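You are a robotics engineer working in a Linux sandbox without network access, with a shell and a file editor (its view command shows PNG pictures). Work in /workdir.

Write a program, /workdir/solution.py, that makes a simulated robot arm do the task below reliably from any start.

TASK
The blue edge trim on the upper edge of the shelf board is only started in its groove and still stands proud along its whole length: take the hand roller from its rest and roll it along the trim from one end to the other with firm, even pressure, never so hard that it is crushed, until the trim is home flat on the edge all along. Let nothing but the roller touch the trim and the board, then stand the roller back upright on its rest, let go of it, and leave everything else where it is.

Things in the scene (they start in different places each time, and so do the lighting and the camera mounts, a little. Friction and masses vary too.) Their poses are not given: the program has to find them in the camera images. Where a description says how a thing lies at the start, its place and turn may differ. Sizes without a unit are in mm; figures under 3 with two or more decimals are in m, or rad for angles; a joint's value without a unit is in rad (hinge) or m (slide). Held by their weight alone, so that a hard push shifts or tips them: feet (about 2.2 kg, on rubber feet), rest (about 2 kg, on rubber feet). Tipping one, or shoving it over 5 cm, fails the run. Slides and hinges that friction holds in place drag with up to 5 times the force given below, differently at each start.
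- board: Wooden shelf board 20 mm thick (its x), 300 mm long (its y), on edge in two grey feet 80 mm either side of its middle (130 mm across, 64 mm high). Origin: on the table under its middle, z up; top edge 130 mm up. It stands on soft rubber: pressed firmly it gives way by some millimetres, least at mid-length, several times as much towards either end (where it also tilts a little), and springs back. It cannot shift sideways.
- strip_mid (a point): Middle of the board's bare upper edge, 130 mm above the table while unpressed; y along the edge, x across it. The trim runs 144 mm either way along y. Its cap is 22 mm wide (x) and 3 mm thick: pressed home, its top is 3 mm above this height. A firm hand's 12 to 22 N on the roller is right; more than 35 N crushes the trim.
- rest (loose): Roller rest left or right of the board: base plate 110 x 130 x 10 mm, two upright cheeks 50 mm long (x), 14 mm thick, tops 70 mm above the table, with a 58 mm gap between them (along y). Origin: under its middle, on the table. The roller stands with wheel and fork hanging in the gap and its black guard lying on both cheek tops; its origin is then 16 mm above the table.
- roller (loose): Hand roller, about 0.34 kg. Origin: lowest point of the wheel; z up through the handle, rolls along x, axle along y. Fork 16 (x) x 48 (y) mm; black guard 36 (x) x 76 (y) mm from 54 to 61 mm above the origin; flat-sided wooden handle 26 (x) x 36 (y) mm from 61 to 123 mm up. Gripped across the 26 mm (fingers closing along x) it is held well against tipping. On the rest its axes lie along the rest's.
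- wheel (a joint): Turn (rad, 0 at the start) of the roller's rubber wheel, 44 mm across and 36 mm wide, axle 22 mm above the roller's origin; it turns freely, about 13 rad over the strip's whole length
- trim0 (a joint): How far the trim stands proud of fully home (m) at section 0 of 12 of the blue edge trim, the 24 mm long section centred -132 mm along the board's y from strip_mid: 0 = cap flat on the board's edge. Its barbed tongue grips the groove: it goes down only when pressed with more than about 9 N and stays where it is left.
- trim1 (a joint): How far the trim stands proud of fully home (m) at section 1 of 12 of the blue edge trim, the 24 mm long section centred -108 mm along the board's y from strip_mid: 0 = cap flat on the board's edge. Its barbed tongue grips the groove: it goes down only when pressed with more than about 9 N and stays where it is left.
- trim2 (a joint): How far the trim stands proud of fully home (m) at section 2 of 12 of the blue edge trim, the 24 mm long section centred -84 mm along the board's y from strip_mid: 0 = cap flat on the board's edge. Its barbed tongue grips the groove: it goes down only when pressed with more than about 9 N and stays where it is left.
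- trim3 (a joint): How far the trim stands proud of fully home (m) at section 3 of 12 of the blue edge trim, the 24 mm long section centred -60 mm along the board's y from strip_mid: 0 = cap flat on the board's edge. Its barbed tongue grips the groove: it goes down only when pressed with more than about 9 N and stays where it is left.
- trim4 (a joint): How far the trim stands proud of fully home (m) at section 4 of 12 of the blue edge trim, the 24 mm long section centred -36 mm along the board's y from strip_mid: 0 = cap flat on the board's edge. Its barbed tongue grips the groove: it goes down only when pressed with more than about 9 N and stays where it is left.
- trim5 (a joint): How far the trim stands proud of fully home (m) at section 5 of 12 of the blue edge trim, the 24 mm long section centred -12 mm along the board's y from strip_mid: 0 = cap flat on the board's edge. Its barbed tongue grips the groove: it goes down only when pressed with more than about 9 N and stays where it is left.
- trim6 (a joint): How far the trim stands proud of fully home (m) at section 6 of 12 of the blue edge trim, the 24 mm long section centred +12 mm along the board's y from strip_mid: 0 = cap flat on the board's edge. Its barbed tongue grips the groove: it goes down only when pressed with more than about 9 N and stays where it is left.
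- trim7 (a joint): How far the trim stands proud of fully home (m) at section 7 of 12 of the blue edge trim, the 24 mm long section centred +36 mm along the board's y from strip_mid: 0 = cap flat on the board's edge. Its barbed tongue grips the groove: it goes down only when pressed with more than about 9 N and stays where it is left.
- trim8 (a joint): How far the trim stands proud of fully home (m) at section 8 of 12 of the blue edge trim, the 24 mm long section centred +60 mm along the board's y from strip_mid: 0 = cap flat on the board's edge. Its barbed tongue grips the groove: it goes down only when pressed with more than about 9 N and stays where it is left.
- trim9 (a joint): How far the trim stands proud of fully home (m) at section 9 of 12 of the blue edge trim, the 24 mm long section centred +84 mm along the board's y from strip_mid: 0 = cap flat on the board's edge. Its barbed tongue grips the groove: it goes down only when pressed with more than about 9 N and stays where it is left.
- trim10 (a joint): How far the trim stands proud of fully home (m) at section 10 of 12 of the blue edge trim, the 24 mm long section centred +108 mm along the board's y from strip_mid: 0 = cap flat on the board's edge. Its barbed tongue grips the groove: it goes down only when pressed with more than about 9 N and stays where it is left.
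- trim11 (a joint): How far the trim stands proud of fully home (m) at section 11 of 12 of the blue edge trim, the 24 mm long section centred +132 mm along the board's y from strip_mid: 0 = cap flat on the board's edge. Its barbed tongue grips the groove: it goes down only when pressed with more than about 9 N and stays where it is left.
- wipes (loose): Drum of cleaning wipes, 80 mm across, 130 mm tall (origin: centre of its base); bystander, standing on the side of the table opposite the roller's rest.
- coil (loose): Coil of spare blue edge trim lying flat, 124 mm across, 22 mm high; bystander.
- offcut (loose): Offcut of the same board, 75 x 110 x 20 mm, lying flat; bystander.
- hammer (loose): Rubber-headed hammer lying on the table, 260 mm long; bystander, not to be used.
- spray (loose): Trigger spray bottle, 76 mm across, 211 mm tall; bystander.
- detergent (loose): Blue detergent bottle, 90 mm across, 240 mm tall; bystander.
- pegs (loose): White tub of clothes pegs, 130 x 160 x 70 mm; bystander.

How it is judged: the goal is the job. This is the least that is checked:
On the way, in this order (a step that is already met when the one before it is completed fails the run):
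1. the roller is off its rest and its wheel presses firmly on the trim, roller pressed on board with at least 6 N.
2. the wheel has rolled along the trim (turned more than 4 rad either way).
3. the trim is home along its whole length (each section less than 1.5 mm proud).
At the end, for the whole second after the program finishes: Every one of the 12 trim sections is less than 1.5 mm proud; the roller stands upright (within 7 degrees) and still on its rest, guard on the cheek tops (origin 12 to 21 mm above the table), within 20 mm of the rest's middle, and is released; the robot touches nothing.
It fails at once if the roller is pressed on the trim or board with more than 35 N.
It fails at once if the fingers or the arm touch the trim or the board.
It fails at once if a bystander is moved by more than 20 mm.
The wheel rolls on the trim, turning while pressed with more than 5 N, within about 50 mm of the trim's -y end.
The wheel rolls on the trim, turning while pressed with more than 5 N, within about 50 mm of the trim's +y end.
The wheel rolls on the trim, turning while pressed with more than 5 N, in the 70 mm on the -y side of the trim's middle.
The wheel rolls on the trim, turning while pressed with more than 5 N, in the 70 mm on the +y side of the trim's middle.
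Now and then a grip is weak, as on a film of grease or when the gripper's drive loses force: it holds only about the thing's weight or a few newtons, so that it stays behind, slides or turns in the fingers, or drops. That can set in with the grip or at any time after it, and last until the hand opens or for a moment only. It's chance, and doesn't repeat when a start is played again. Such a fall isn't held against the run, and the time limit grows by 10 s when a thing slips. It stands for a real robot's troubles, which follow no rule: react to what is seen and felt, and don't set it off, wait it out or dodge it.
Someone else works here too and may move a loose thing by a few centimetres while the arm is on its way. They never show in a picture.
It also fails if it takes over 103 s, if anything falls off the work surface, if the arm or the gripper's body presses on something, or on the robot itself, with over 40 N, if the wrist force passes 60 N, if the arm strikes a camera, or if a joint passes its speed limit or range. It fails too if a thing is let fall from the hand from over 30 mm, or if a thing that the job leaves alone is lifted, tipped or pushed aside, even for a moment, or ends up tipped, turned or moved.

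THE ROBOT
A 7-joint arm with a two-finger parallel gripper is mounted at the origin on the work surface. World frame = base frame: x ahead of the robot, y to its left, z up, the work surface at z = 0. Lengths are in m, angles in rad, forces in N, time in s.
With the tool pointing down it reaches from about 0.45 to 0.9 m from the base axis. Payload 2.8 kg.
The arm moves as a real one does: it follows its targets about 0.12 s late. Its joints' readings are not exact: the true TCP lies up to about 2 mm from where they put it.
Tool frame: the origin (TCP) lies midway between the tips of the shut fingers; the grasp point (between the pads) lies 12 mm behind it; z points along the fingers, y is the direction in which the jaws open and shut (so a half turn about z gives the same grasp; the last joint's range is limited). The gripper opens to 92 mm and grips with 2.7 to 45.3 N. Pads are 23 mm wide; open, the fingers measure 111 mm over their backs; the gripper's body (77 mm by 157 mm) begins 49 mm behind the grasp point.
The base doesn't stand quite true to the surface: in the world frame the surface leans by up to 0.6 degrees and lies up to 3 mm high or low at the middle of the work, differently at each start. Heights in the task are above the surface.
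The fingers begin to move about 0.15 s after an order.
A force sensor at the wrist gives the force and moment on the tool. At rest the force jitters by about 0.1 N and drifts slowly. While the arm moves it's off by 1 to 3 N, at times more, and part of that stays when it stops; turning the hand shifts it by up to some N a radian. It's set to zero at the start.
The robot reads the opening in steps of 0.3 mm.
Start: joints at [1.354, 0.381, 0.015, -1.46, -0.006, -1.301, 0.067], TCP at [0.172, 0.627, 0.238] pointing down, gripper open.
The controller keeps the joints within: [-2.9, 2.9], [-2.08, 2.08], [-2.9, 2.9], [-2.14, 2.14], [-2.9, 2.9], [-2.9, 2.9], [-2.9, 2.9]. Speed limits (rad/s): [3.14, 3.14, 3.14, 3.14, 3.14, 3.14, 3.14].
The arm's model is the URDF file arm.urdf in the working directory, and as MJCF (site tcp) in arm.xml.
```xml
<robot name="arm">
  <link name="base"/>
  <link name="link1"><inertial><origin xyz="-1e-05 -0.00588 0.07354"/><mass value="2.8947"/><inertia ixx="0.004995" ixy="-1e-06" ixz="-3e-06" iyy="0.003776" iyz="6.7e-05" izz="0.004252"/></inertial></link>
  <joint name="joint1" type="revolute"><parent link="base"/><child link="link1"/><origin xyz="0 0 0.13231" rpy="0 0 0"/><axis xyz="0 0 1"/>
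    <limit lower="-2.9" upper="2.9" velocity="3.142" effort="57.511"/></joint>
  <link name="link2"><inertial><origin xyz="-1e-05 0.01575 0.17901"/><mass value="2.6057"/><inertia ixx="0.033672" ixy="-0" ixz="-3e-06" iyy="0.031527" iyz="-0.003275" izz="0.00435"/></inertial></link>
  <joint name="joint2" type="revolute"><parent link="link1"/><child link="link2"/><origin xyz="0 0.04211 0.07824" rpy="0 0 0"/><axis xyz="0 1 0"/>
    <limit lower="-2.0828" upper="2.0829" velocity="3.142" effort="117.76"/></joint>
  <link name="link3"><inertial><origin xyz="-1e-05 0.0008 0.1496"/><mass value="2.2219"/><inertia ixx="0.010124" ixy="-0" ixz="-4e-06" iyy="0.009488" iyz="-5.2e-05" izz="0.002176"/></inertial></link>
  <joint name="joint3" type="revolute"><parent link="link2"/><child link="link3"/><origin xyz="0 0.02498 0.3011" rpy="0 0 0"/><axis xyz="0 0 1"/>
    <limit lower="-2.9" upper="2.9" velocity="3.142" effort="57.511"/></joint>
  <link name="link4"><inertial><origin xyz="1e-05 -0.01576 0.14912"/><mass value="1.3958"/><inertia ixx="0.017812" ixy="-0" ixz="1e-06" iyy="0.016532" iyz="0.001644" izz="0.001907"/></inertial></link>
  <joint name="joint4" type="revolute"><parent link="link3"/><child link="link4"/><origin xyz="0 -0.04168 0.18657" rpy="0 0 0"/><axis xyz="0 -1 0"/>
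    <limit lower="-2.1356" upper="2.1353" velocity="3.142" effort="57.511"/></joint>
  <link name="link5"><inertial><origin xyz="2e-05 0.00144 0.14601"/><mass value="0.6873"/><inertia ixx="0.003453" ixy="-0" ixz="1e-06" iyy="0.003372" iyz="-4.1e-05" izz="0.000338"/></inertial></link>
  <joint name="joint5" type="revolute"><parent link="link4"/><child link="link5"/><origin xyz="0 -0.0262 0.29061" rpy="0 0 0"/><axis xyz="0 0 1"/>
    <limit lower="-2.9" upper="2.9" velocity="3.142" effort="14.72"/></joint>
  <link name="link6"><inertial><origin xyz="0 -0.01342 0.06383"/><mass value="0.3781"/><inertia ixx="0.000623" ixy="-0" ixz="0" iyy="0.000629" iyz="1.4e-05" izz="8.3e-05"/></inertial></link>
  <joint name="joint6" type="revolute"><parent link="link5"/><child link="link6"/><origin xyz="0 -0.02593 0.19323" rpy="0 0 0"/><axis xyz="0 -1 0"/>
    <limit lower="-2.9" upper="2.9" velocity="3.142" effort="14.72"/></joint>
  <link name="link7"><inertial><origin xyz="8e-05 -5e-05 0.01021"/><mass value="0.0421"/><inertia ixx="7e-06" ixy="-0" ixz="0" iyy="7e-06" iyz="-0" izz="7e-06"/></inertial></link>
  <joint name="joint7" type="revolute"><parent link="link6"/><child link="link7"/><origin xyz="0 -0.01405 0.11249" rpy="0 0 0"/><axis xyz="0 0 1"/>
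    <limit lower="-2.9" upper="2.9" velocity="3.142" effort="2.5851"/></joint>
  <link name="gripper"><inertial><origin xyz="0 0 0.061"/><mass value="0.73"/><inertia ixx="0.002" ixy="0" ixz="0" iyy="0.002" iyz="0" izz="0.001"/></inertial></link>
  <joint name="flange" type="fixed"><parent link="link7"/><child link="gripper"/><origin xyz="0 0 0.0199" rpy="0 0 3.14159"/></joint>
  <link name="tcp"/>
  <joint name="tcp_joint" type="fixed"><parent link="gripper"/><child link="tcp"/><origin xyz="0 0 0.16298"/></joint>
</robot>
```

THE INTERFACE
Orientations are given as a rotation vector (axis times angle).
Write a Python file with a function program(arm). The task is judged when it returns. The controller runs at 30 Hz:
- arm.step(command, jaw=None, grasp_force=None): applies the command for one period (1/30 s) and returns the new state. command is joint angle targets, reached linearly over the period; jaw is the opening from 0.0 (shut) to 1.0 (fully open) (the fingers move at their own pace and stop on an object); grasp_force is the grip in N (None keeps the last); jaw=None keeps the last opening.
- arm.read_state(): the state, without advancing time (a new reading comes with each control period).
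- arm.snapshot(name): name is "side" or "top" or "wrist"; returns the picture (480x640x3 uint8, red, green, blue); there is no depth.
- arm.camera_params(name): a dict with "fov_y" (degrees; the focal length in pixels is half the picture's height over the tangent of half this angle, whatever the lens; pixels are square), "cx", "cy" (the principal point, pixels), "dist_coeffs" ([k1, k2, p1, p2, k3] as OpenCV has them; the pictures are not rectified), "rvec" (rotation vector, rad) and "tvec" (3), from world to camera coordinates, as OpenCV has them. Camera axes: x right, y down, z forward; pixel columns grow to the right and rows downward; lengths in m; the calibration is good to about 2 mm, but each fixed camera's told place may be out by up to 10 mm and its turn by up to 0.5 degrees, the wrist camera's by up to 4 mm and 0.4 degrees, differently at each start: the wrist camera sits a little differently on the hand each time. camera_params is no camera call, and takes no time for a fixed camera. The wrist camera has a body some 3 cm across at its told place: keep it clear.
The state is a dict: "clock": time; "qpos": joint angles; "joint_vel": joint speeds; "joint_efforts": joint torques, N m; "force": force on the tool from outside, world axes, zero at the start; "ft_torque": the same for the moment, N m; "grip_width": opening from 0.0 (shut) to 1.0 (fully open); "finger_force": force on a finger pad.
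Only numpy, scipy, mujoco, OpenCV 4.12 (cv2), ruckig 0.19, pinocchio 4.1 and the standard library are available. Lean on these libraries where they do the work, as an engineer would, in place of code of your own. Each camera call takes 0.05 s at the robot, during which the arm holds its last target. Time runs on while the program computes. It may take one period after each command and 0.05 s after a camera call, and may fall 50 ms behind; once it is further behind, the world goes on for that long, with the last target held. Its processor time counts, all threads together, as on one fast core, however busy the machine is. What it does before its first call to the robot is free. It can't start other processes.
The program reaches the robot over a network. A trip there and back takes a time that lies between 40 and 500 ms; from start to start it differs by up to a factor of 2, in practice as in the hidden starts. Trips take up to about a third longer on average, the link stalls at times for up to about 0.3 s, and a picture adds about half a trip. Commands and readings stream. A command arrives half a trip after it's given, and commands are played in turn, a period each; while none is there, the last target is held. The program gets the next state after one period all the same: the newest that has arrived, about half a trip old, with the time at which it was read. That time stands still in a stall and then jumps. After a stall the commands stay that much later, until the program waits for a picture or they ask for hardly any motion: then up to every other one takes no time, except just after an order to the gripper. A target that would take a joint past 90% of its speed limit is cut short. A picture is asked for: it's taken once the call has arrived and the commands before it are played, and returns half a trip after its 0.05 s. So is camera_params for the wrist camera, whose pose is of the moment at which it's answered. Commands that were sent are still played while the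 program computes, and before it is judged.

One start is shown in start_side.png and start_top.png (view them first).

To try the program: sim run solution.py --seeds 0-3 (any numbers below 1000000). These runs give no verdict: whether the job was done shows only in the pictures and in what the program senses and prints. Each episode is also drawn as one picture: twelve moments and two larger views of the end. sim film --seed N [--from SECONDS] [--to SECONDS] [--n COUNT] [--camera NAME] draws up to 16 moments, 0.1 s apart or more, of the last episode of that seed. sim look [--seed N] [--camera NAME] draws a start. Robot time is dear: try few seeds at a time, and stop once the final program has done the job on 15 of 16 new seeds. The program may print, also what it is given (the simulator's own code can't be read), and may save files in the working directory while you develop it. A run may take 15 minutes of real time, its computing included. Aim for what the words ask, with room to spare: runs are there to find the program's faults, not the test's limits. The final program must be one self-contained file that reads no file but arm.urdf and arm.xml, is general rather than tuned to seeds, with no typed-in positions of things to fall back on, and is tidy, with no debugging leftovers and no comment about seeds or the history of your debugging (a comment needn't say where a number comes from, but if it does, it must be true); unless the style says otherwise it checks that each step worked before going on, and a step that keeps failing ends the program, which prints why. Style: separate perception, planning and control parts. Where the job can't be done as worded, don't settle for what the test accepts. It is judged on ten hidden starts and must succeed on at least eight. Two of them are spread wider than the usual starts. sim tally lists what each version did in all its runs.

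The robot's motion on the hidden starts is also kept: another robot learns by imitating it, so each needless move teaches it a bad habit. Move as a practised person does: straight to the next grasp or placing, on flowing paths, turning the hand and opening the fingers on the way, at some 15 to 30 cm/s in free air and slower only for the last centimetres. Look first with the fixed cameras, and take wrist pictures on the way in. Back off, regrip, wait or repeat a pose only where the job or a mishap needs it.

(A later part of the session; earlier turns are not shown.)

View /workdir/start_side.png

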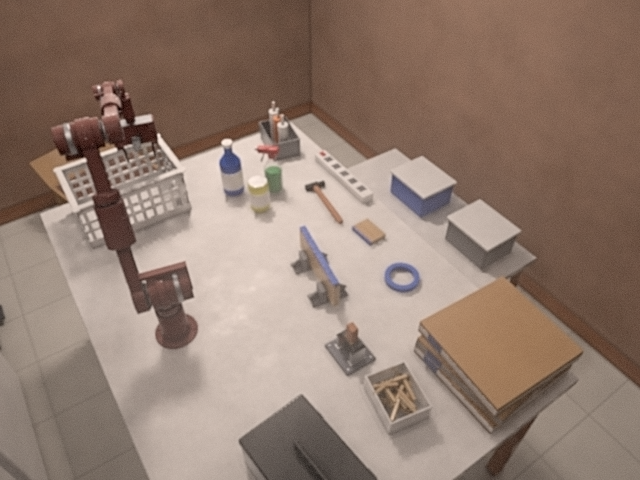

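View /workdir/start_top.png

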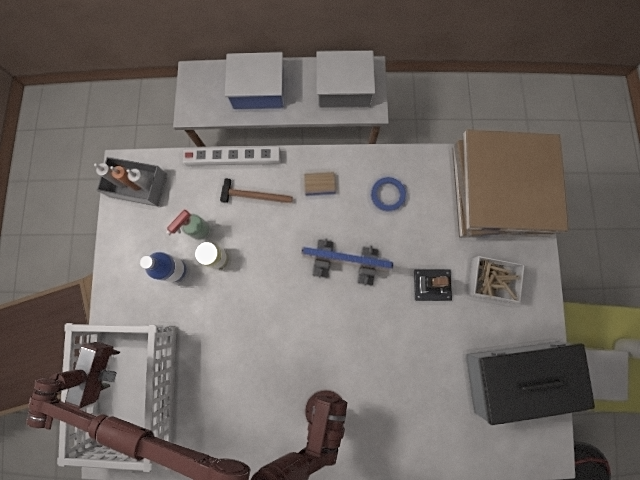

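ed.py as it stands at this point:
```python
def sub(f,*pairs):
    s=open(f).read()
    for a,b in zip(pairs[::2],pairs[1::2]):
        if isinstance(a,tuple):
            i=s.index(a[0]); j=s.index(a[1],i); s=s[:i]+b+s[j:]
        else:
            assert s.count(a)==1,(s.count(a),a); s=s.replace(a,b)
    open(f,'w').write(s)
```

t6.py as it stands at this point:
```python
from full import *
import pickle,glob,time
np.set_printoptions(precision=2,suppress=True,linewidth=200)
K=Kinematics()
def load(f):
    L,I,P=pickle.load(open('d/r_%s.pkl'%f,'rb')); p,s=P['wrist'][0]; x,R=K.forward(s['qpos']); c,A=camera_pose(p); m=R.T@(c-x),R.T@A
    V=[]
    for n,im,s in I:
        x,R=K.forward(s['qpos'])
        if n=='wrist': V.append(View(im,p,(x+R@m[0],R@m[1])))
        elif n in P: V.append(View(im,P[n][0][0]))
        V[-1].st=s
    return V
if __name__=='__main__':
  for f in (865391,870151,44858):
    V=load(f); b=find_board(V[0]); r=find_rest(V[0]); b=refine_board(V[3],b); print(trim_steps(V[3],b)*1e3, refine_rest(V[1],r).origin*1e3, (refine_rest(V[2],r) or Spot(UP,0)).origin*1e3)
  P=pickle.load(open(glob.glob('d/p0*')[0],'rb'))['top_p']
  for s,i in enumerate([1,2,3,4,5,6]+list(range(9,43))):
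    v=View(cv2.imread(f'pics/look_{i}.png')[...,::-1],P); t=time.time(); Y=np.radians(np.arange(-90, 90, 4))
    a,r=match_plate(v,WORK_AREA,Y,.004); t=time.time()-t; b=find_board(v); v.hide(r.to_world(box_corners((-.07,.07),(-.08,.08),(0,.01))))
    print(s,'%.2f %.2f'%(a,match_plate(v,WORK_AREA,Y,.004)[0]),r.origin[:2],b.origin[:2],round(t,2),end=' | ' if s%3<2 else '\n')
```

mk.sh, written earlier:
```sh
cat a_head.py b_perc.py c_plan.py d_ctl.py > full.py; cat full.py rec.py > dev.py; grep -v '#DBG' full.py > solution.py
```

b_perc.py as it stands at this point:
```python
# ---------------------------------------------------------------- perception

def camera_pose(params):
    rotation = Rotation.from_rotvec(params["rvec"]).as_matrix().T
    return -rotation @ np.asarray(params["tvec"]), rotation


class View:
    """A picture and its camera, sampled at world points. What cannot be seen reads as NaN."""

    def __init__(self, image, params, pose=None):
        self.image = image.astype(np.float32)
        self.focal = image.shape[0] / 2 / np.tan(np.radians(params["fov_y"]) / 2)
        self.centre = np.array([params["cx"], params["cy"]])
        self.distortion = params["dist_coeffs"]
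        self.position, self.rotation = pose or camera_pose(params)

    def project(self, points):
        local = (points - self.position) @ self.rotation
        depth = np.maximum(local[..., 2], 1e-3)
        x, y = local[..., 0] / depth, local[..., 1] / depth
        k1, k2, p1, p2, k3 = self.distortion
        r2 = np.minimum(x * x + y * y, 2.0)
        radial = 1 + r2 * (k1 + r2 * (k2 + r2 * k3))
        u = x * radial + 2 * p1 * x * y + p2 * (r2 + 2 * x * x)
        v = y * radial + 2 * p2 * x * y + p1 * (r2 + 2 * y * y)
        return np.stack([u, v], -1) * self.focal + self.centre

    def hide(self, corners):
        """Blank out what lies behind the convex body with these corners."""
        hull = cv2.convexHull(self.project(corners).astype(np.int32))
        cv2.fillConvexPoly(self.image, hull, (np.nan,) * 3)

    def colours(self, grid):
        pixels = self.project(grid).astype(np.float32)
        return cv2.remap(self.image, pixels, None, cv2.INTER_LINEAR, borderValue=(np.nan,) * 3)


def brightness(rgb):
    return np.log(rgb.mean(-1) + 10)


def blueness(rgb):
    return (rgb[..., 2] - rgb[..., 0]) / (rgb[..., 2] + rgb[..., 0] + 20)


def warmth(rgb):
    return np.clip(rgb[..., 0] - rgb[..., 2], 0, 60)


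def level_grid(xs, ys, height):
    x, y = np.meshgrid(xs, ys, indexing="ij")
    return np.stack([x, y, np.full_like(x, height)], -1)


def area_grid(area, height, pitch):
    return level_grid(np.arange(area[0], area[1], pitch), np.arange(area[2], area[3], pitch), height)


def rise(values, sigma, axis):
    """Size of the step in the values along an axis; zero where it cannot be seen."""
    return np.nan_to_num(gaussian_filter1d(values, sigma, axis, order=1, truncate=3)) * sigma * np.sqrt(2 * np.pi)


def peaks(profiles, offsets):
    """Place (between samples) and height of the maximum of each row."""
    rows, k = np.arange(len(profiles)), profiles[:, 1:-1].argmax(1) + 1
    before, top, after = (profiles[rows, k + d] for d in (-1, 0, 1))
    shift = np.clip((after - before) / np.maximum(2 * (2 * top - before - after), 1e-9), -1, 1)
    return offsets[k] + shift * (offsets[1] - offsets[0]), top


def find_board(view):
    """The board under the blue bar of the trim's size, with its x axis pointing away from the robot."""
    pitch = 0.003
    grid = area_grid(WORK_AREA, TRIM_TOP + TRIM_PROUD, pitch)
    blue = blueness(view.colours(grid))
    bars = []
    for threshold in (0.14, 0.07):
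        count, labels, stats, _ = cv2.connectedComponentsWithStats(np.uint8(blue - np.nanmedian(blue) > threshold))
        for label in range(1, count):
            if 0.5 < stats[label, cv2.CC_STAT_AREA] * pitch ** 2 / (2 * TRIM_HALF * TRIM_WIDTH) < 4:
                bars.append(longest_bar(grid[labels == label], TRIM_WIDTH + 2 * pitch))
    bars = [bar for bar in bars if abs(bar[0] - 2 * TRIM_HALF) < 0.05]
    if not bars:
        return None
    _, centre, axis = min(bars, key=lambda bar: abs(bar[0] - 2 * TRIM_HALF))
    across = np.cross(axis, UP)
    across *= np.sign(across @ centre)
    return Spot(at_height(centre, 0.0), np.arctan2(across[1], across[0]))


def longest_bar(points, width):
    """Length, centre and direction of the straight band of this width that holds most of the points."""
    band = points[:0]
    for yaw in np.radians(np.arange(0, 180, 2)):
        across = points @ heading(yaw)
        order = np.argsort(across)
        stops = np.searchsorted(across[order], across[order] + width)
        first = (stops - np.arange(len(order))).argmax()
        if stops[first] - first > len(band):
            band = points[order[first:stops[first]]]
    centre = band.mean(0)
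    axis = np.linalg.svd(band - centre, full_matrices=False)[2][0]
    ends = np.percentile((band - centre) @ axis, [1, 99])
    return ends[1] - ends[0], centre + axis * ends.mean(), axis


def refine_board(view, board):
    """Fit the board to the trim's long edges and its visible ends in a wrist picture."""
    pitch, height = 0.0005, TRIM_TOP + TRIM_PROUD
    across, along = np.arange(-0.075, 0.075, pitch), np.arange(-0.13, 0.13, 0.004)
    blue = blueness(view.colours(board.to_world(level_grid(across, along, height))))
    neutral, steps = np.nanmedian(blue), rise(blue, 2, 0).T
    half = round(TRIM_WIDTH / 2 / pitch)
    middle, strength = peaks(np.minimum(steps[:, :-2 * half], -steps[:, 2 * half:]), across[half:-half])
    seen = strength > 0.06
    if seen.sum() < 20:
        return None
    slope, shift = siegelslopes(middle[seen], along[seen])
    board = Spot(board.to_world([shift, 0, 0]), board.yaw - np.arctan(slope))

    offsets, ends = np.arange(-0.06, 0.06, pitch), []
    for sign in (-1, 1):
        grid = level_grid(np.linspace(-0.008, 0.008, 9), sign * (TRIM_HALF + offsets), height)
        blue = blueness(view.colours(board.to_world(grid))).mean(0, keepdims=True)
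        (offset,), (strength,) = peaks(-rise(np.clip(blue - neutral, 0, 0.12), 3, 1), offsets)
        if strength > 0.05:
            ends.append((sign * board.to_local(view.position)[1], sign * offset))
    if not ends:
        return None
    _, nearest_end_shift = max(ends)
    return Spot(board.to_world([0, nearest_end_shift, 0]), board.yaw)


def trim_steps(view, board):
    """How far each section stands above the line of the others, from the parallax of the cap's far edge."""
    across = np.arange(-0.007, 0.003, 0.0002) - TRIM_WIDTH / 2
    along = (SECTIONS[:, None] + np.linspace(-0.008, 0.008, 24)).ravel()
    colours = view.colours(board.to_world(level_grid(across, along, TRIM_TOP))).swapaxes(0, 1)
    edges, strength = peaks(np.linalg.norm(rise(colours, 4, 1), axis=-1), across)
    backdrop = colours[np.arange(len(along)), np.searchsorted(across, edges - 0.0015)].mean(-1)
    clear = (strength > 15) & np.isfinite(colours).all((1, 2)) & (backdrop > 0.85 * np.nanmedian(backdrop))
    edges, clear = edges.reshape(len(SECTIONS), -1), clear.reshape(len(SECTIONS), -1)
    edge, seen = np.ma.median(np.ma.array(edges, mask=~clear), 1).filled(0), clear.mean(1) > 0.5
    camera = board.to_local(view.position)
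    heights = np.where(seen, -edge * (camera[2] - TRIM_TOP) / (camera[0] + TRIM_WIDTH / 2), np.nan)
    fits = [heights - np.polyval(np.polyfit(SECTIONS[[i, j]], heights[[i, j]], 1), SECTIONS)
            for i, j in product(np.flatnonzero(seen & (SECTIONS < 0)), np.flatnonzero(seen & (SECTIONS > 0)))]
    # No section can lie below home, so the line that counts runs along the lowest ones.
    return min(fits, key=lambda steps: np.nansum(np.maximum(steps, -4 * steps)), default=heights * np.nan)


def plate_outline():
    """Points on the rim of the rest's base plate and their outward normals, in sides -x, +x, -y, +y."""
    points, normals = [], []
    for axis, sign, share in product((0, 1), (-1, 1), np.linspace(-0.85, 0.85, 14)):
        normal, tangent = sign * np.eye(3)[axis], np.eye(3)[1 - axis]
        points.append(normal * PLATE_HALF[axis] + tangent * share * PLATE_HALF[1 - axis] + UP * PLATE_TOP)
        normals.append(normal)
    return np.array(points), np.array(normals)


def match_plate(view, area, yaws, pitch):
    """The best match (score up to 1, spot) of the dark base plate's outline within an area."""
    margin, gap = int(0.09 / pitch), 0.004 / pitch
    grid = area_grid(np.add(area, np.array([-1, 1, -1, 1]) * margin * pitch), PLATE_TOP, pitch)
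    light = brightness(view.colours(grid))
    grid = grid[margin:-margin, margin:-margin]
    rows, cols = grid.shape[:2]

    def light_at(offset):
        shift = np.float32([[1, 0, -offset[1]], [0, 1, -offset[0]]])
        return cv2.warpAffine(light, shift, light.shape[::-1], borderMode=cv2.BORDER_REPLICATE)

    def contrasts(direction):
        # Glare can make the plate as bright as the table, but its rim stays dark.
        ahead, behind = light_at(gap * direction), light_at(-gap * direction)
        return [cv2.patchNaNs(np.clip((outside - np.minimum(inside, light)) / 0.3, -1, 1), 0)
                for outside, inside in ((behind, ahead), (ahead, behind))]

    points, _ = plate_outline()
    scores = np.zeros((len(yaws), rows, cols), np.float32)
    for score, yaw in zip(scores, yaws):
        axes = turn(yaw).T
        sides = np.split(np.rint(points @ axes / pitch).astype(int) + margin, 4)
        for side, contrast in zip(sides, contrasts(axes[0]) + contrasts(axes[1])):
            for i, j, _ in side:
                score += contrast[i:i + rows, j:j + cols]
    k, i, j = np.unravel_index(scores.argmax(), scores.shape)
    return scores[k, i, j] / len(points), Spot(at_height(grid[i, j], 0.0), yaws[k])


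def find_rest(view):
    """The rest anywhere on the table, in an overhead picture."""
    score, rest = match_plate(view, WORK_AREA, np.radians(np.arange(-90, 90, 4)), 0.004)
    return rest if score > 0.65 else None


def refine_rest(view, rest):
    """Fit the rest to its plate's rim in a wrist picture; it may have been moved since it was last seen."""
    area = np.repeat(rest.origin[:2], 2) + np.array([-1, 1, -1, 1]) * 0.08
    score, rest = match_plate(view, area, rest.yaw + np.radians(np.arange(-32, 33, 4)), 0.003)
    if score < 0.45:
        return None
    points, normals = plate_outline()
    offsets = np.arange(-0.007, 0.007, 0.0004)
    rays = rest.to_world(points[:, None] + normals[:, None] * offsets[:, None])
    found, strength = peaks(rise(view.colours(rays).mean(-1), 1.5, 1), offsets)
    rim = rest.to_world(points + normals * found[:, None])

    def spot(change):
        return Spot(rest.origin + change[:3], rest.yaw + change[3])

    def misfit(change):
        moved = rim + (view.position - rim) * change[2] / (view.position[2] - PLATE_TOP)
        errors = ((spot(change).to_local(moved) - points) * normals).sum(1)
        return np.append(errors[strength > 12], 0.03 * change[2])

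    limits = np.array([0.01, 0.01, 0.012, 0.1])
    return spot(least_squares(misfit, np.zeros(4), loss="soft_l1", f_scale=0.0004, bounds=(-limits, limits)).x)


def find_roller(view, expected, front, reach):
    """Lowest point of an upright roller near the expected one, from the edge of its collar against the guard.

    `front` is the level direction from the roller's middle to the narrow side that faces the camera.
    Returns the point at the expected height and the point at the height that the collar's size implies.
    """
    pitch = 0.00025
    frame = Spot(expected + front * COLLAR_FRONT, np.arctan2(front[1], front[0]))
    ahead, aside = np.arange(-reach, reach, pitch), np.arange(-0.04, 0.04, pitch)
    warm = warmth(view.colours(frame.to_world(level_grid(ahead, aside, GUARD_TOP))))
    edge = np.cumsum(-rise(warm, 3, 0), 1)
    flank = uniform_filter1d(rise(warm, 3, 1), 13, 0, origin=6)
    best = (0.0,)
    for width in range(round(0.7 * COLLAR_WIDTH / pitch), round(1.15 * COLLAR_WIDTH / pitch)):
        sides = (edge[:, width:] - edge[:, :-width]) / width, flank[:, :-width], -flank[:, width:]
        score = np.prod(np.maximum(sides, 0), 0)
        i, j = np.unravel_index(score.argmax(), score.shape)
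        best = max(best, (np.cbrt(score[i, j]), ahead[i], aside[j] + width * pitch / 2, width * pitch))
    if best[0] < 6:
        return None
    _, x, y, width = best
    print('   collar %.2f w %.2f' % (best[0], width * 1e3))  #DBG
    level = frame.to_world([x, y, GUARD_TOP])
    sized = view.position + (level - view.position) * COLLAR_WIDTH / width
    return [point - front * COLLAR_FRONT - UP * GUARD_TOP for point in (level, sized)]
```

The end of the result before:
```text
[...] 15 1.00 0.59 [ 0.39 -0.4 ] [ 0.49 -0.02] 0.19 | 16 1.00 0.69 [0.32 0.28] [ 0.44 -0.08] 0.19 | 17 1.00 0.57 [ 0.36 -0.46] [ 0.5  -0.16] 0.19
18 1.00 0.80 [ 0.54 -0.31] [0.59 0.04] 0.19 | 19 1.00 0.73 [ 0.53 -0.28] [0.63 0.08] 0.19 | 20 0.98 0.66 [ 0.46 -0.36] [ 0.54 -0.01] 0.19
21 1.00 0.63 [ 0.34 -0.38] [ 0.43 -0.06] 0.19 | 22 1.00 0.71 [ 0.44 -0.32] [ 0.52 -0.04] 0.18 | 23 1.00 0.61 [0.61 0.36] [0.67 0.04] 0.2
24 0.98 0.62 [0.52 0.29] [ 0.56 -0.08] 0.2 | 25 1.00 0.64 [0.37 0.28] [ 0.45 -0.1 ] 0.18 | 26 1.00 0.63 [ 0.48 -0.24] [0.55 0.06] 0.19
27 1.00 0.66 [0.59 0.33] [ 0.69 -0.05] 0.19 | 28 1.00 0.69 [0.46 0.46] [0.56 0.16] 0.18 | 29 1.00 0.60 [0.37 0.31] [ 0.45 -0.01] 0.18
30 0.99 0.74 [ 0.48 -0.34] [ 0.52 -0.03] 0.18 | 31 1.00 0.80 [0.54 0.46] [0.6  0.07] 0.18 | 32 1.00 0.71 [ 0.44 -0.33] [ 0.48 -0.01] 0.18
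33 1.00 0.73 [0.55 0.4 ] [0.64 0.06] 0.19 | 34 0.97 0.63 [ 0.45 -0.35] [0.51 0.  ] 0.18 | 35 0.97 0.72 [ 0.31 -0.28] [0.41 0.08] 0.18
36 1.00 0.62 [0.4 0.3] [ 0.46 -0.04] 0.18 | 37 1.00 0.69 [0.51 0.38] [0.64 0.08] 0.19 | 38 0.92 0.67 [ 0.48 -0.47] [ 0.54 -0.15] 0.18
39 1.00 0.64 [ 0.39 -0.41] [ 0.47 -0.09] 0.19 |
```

```bash
cd /workdir; python3 - <<'E'
from ed import sub
sub('b_perc.py',
'''def match_plate(view, area, yaws, pitch):
    """The best match (score up to 1, spot) of the dark base plate's outline within an area."""''',
'''def handle_evidence(view, grid, pitch):
    """From 0 to 1: how much each grid point has a small patch of wood above it, where a seated handle ends."""
    warm = np.nan_to_num(warmth(view.colours(grid + UP * (SEAT + HANDLE_TOP - PLATE_TOP))))
    patch, around = (cv2.GaussianBlur(warm, None, size / pitch) for size in (0.006, 0.03))
    return np.clip((patch - around) / 20, 0, 1)


def match_plate(view, area, yaws, pitch, with_handle=False):
    """The best match (score up to 1, spot) of the dark base plate's outline within an area."""''',
'''    k, i, j = np.unravel_index(scores.argmax(), scores.shape)
    return scores[k, i, j] / len(points),''','''    scores /= len(points)
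    if with_handle:
        scores = 0.75 * scores + 0.25 * handle_evidence(view, grid, pitch)
    k, i, j = np.unravel_index(scores.argmax(), scores.shape)
    return scores[k, i, j],''',
"4)), 0.004)\n    return rest if score > 0.65","4)), 0.004, with_handle=True)\n    return rest if score > 0.55")
E
sh mk.sh; sed -i 's/Y,.004)/Y,.004,True)/g' t6.py; python3 t6.py | tail -14; sim run dev.py --seeds 6-11 | grep -v collar
```

```text
0 0.96 0.65 [0.36 0.36] [ 0.44 -0.03] 0.21 | 1 1.00 0.57 [0.45 0.27] [0.53 0.01] 0.25 | 2 1.00 0.63 [0.43 0.3 ] [ 0.49 -0.08] 0.22
3 1.00 0.59 [0.43 0.24] [ 0.44 -0.11] 0.22 | 4 1.00 0.70 [0.47 0.34] [0.55 0.  ] 0.61 | 5 1.00 0.58 [ 0.47 -0.33] [0.61 0.04] 0.29
6 1.00 0.71 [ 0.42 -0.32] [ 0.48 -0.01] 0.22 | 7 1.00 0.66 [0.61 0.35] [0.67 0.06] 0.22 | 8 1.00 0.63 [ 0.36 -0.33] [0.42 0.06] 0.21
9 1.00 0.67 [ 0.54 -0.28] [ 0.63 -0.  ] 0.28 | 10 1.00 0.57 [0.51 0.37] [ 0.61 -0.03] 0.3 | 11 1.00 0.66 [ 0.34 -0.42] [ 0.43 -0.11] 0.23
12 1.00 0.70 [0.6  0.38] [0.62 0.07] 0.22 | 13 0.98 0.57 [0.38 0.35] [0.45 0.03] 0.22 | 14 1.00 0.54 [ 0.43 -0.31] [ 0.53 -0.  ] 0.22
15 1.00 0.58 [ 0.39 -0.4 ] [ 0.49 -0.02] 0.22 | 16 1.00 0.64 [0.32 0.28] [ 0.44 -0.08] 0.22 | 17 0.96 0.57 [ 0.36 -0.46] [ 0.5  -0.16] 0.21
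18 1.00 0.68 [ 0.54 -0.31] [0.59 0.04] 0.22 | 19 1.00 0.68 [ 0.53 -0.28] [0.63 0.08] 0.23 | 20 0.88 0.62 [ 0.46 -0.36] [ 0.54 -0.01] 0.21
21 1.00 0.57 [ 0.34 -0.38] [ 0.43 -0.06] 0.22 | 22 1.00 0.61 [ 0.44 -0.32] [ 0.52 -0.04] 0.22 | 23 1.00 0.59 [0.61 0.36] [0.67 0.04] 0.22
24 0.98 0.59 [0.52 0.29] [ 0.56 -0.08] 0.21 | 25 1.00 0.51 [0.37 0.28] [ 0.45 -0.1 ] 0.22 | 26 1.00 0.62 [ 0.48 -0.24] [0.55 0.06] 0.22
27 1.00 0.56 [0.59 0.33] [ 0.69 -0.05] 0.22 | 28 1.00 0.63 [0.46 0.46] [0.56 0.16] 0.21 | 29 1.00 0.58 [0.37 0.31] [ 0.45 -0.01] 0.22
30 1.00 0.65 [ 0.48 -0.34] [ 0.52 -0.03] 0.21 | 31 1.00 0.72 [0.54 0.46] [0.6  0.07] 0.21 | 32 1.00 0.63 [ 0.44 -0.33] [ 0.48 -0.01] 0.21
33 1.00 0.63 [0.55 0.4 ] [0.64 0.06] 0.21 | 34 0.98 0.55 [ 0.45 -0.35] [0.51 0.  ] 0.21 | 35 0.98 0.69 [ 0.31 -0.28] [0.41 0.08] 0.21
36 0.99 0.66 [0.4 0.3] [ 0.46 -0.04] 0.22 | 37 1.00 0.59 [0.51 0.38] [0.64 0.08] 0.22 | 38 0.94 0.63 [ 0.48 -0.47] [ 0.54 -0.15] 0.21
39 1.00 0.59 [ 0.39 -0.41] [ 0.47 -0.09] 0.21 | seed 6: ran (31.01 s, 0.28 s of it while the program computed)
  peaks (forces smoothed over 0.04 s; joint_speed as a share of its limit): {'wrist_N': 18.48, 'joint_speed': 0.42}
  printed:
    Spot(origin=array([ 0.49044181, -0.03518308,  0.        ]), yaw=np.float64(-0.07180299808772003)) Spot(origin=array([ 0.444, -0.344,  0.   ]), yaw=np.float64(-0.10471975511965978))
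    6.575 Spot(origin=array([ 0.44545567, -0.33941987,  0.00067468]), yaw=np.float64(-0.13658544127064517)) [0.0056 0.004  0.016  0.0058 0.0022 0.0223]
    10.7 in hand [0.0017 0.0003 0.072 ] [0.0017 0.0003 0.072 ] [0.0017 0.0003 0.072 ]
    Spot(origin=array([ 0.48986103, -0.03144065,  0.00067468]), yaw=np.float64(-0.077138065007307))
    rolled 0.14055429945829379 0.13527113904130064 0
    24.1583 in hand [0.0018 0.0001 0.072 ] [0.0023 0.     0.0706] [0.0018 0.0001 0.072 ]
    Spot(origin=array([ 0.4911725 , -0.02739209,  0.00067468]), yaw=np.float64(-0.06716539204688651))
    steps [nan nan nan nan nan nan nan nan nan nan nan nan]
    26.75 in hand [0.0015 0.0004 0.072 ] [0.0035 0.     0.0667] [0.0015 0.0004 0.072 ]
    Spot(origin=array([ 0.44601495, -0.33874838, -0.00170255]), yaw=np.float64(-0.14077282443770894))
    seat err 0.004450839846962554 [-2.95231985  0.01795989  4.52018664]
    29.6417 Spot(origin=array([ 4.45426720e-01, -3.40074681e-01,  5.81641678e-05]), yaw=np.float64(-0.13652619903978028)) [0.0009 0.002  0.016  0.0011 0.0005 0.0223]
    The trim is home and the roller is back on its rest.
    LOG d/r_705119.pkl
seed 7: ran (28.72 s, 0.3 s of it while the program computed)
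  peaks (forces smoothed over 0.04 s; joint_speed as a share of its limit): {'wrist_N': 18.04, 'joint_speed': 0.45}
  printed:
    Spot(origin=array([0.66536466, 0.06644069, 0.        ]), yaw=np.float64(-0.16595543129654275)) Spot(origin=array([0.596, 0.352, 0.   ]), yaw=np.float64(0.24434609527920614))
    4.075 Spot(origin=array([0.5964916 , 0.35467427, 0.00131185]), yaw=np.float64(0.25707362212407114)) [-0.0012 -0.0025  0.016  -0.0015 -0.0004  0.0243]
    8.1833 in hand [ 0.001  -0.0024  0.072 ] [-0.0017 -0.002   0.0792] [ 0.001  -0.0024  0.072 ]
    Spot(origin=array([0.6633791 , 0.07583948, 0.00131185]), yaw=np.float64(-0.15873576090604036))
    rolled 0.1401161852695492 0.13380702152925258 0
    21.85 in hand [ 0.001  -0.0022  0.072 ] [-0.0006 -0.002   0.0762] [ 0.001  -0.0022  0.072 ]
    Spot(origin=array([0.66365081, 0.07023366, 0.00131185]), yaw=np.float64(-0.18251730542021466))
    steps [nan nan nan nan nan nan nan nan nan nan nan nan]
    24.6 in hand [ 0.0005 -0.0022  0.072 ] [ 0.0005 -0.0022  0.072 ] [ 0.0005 -0.0022  0.072 ]
    Spot(origin=array([0.59713282, 0.35310286, 0.00255699]), yaw=np.float64(0.24985128206152132))
    seat err 0.0028416979332737957 [-0.97440708  0.36444105  0.82054888]
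    27.375 Spot(origin=array([0.59697829, 0.35404251, 0.00213369]), yaw=np.float64(0.2526475641387908)) [ 0.0003 -0.002   0.016   0.0001 -0.0009  0.0202]
    The trim is home and the roller is back on its rest.
    LOG d/r_979486.pkl
seed 8: ran (32.9 s, 0.35 s of it while the program computed)
  peaks (forces smoothed over 0.04 s; joint_speed as a share of its limit): {'wrist_N': 18.98, 'joint_speed': 0.4}
  printed:
    Spot(origin=array([0.4251432 , 0.02453962, 0.        ]), yaw=np.float64(0.1697150701071814)) Spot(origin=array([ 0.384, -0.376,  0.   ]), yaw=np.float64(-0.10471975511965978))
    6.9333 Spot(origin=array([ 0.38738482, -0.3699937 , -0.00384189]), yaw=np.float64(-0.108418192379337)) [-0.0039  0.0033  0.016  -0.0038  0.0026  0.0182]
    11.3667 in hand [-0.0013 -0.0019  0.072 ] [ 0.0003 -0.0021  0.068 ] [-0.0013 -0.0019  0.072 ]
    Spot(origin=array([ 0.4222515 ,  0.0260008 , -0.00384189]), yaw=np.float64(0.15967846515697748))
    rolled 0.1380100560679626 0.13288849495490643 0
    24.9083 in hand [-0.0015 -0.0019  0.072 ] [ 0.0016 -0.0023  0.0642] [-0.0015 -0.0019  0.072 ]
    Spot(origin=array([ 0.42182702,  0.03015744, -0.00384189]), yaw=np.float64(0.16587928248954964))
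    steps [nan nan nan nan nan nan nan nan nan nan nan nan]
    27.7917 in hand [-0.001  -0.0017  0.072 ] [ 0.0006 -0.002   0.068 ] [-0.001  -0.0017  0.072 ]
    Spot(origin=array([ 3.87468114e-01, -3.70367971e-01, -1.61585528e-04]), yaw=np.float64(-0.09803467333828628))
    seat err -0.003524087135192755 [ 1.11244798  2.9655133  -1.43507339]
    31.475 Spot(origin=array([ 0.38742519, -0.37003286, -0.0042951 ]), yaw=np.float64(-0.10907722526073563)) [ 0.     -0.0015  0.016   0.     -0.0015  0.016 ]
    The trim is home and the roller is back on its rest.
    LOG d/r_230733.pkl
seed 9: ran (31.01 s, 0.28 s of it while the program computed)
  peaks (forces smoothed over 0.04 s; joint_speed as a share of its limit): {'wrist_N': 17.19, 'joint_speed': 0.42}
  printed:
    Spot(origin=array([ 0.65032753, -0.01244426,  0.        ]), yaw=np.float64(0.1685577540865958)) Spot(origin=array([ 0.552, -0.3  ,  0.   ]), yaw=np.float64(0.3141592653589793))
    6.4583 Spot(origin=array([ 0.5447948 , -0.30493984, -0.00457773]), yaw=np.float64(0.330884826647559)) [0.0043 0.0045 0.016  0.0045 0.0034 0.0203]
    10.425 in hand [-0.0013  0.001   0.072 ] [0.0018 0.0005 0.0642] [-0.0013  0.001   0.072 ]
    Spot(origin=array([ 0.63981389, -0.01810057, -0.00457773]), yaw=np.float64(0.16261435460821924))
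    rolled 0.13666439817178289 0.13090981342919653 0
    24.0917 in hand [-0.0013  0.0012  0.072 ] [0.0018 0.0007 0.0642] [-0.0013  0.0012  0.072 ]
    Spot(origin=array([ 0.63955572, -0.01644397, -0.00457773]), yaw=np.float64(0.16310051924192856))
    steps [nan nan nan nan nan nan nan nan nan nan nan nan]
    26.4917 in hand [-0.001   0.0015  0.072 ] [0.0001 0.0013 0.0693] [-0.001   0.0015  0.072 ]
    Spot(origin=array([ 0.54517296, -0.30459718, -0.00363641]), yaw=np.float64(0.33319603948422655))
    seat err -0.0007259886710941771 [-2.34220761 -0.06808522 -1.72328568]
    29.65 Spot(origin=array([ 0.54456303, -0.30551138, -0.00378969]), yaw=np.float64(0.330342071097579)) [ 0.0016 -0.0008  0.016   0.0017 -0.0013  0.0182]
    The trim is home and the roller is back on its rest.
    LOG d/r_275003.pkl
seed 10: ran (28.42 s, 0.14 s of it while the program computed)
  peaks (forces smoothed over 0.04 s; joint_speed as a share of its limit): {'wrist_N': 18.68, 'joint_speed': 0.39}
  printed:
    Spot(origin=array([ 0.59751983, -0.0477739 ,  0.        ]), yaw=np.float64(-0.21402300721555126)) Spot(origin=array([0.472, 0.348, 0.   ]), yaw=np.float64(0.24434609527920614))
    3.5333 Spot(origin=array([ 0.46938338,  0.34264637, -0.00446653]), yaw=np.float64(0.2675064021397279)) [ 0.0041 -0.0012  0.016   0.0041 -0.0007  0.0182]
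    7.9583 in hand [-0.0017 -0.003   0.072 ] [ 0.0004 -0.0032  0.0667] [-0.0017 -0.003   0.072 ]
    Spot(origin=array([ 0.59464657, -0.04090682, -0.00446653]), yaw=np.float64(-0.21527840682385052))
    rolled 0.13659409224765295 0.13045416545011462 0
    20.775 in hand [-0.0017 -0.0031  0.072 ] [-0.0001 -0.0033  0.068 ] [-0.0017 -0.0031  0.072 ]
    Spot(origin=array([ 0.59497592, -0.04273673, -0.00446653]), yaw=np.float64(-0.21693836655431467))
    steps [nan nan nan nan nan nan nan nan nan nan nan nan]
    23.6583 in hand [-0.0015 -0.0034  0.072 ] [ 0.0006 -0.0036  0.0667] [-0.0015 -0.0034  0.072 ]
    Spot(origin=array([ 4.70599493e-01,  3.42596559e-01, -2.51681903e-05]), yaw=np.float64(0.26979132060622324))
    seat err -0.003998506383607242 [-0.66911572 -0.8201286  -1.61807794]
    27.0833 Spot(origin=array([ 0.46962942,  0.34252468, -0.00347378]), yaw=np.float64(0.2656933587017757)) [0.0005 0.001  0.016  0.0004 0.002  0.0203]
    The trim is home and the roller is back on its rest.
    LOG d/r_951760.pkl
seed 11: ran (31.53 s, 0.2 s of it while the program computed)
  peaks (forces smoothed over 0.04 s; joint_speed as a share of its limit): {'wrist_N': 19.6, 'joint_speed': 0.41}
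  printed:
    Spot(origin=array([ 0.42227661, -0.11374852,  0.        ]), yaw=np.float64(-0.2817419907951908)) Spot(origin=array([ 0.344, -0.428,  0.   ]), yaw=np.float64(-0.3141592653589793))
    6.7917 Spot(origin=array([ 0.35358017, -0.42392006, -0.00787768]), yaw=np.float64(-0.2985474540519246)) [-0.0027  0.0005  0.016  -0.0027  0.0005  0.016 ]
    10.9583 in hand [-0.0002  0.0001  0.072 ] [ 0.0013 -0.0001  0.068 ] [-0.0002  0.0001  0.072 ]
    Spot(origin=array([ 0.4277417 , -0.11733263, -0.00787768]), yaw=np.float64(-0.2911125024821311))
    rolled 0.13699290167025366 0.13189341805292978 0
    24.0833 in hand [-0.0002  0.0003  0.072 ] [ 0.0023 -0.0002  0.0654] [-0.0002  0.0003  0.072 ]
    Spot(origin=array([ 0.42948243, -0.11291887, -0.00787768]), yaw=np.float64(-0.283945476385392))
    steps [nan nan nan nan nan nan nan nan nan nan nan nan]
    26.5833 in hand [0.     0.0005 0.072 ] [0.001  0.0003 0.0693] [0.     0.0005 0.072 ]
    Spot(origin=array([ 0.35352162, -0.42413465, -0.00373873]), yaw=np.float64(-0.2879529428093548))
    seat err -0.004006314434024702 [-0.33294651  1.34558358 -0.13869634]
    30.175 Spot(origin=array([ 0.35327154, -0.42442504, -0.0080116 ]), yaw=np.float64(-0.30161523772879634)) [ 0.0001 -0.0003  0.016   0.0004 -0.0018  0.0225]
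    The trim is home and the roller is back on its rest.
    LOG d/r_521975.pkl
seed 6 drawn, picture: /workdir/pics/film_14_6.png
seed 7 drawn, picture: /workdir/pics/film_14_7.png
seed 8 drawn, picture: /workdir/pics/film_14_8.png
seed 9 drawn, picture: /workdir/pics/film_14_9.png
seed 10 drawn, picture: /workdir/pics/film_14_10.png
seed 11 drawn, picture: /workdir/pics/film_14_11.png
6 run
```

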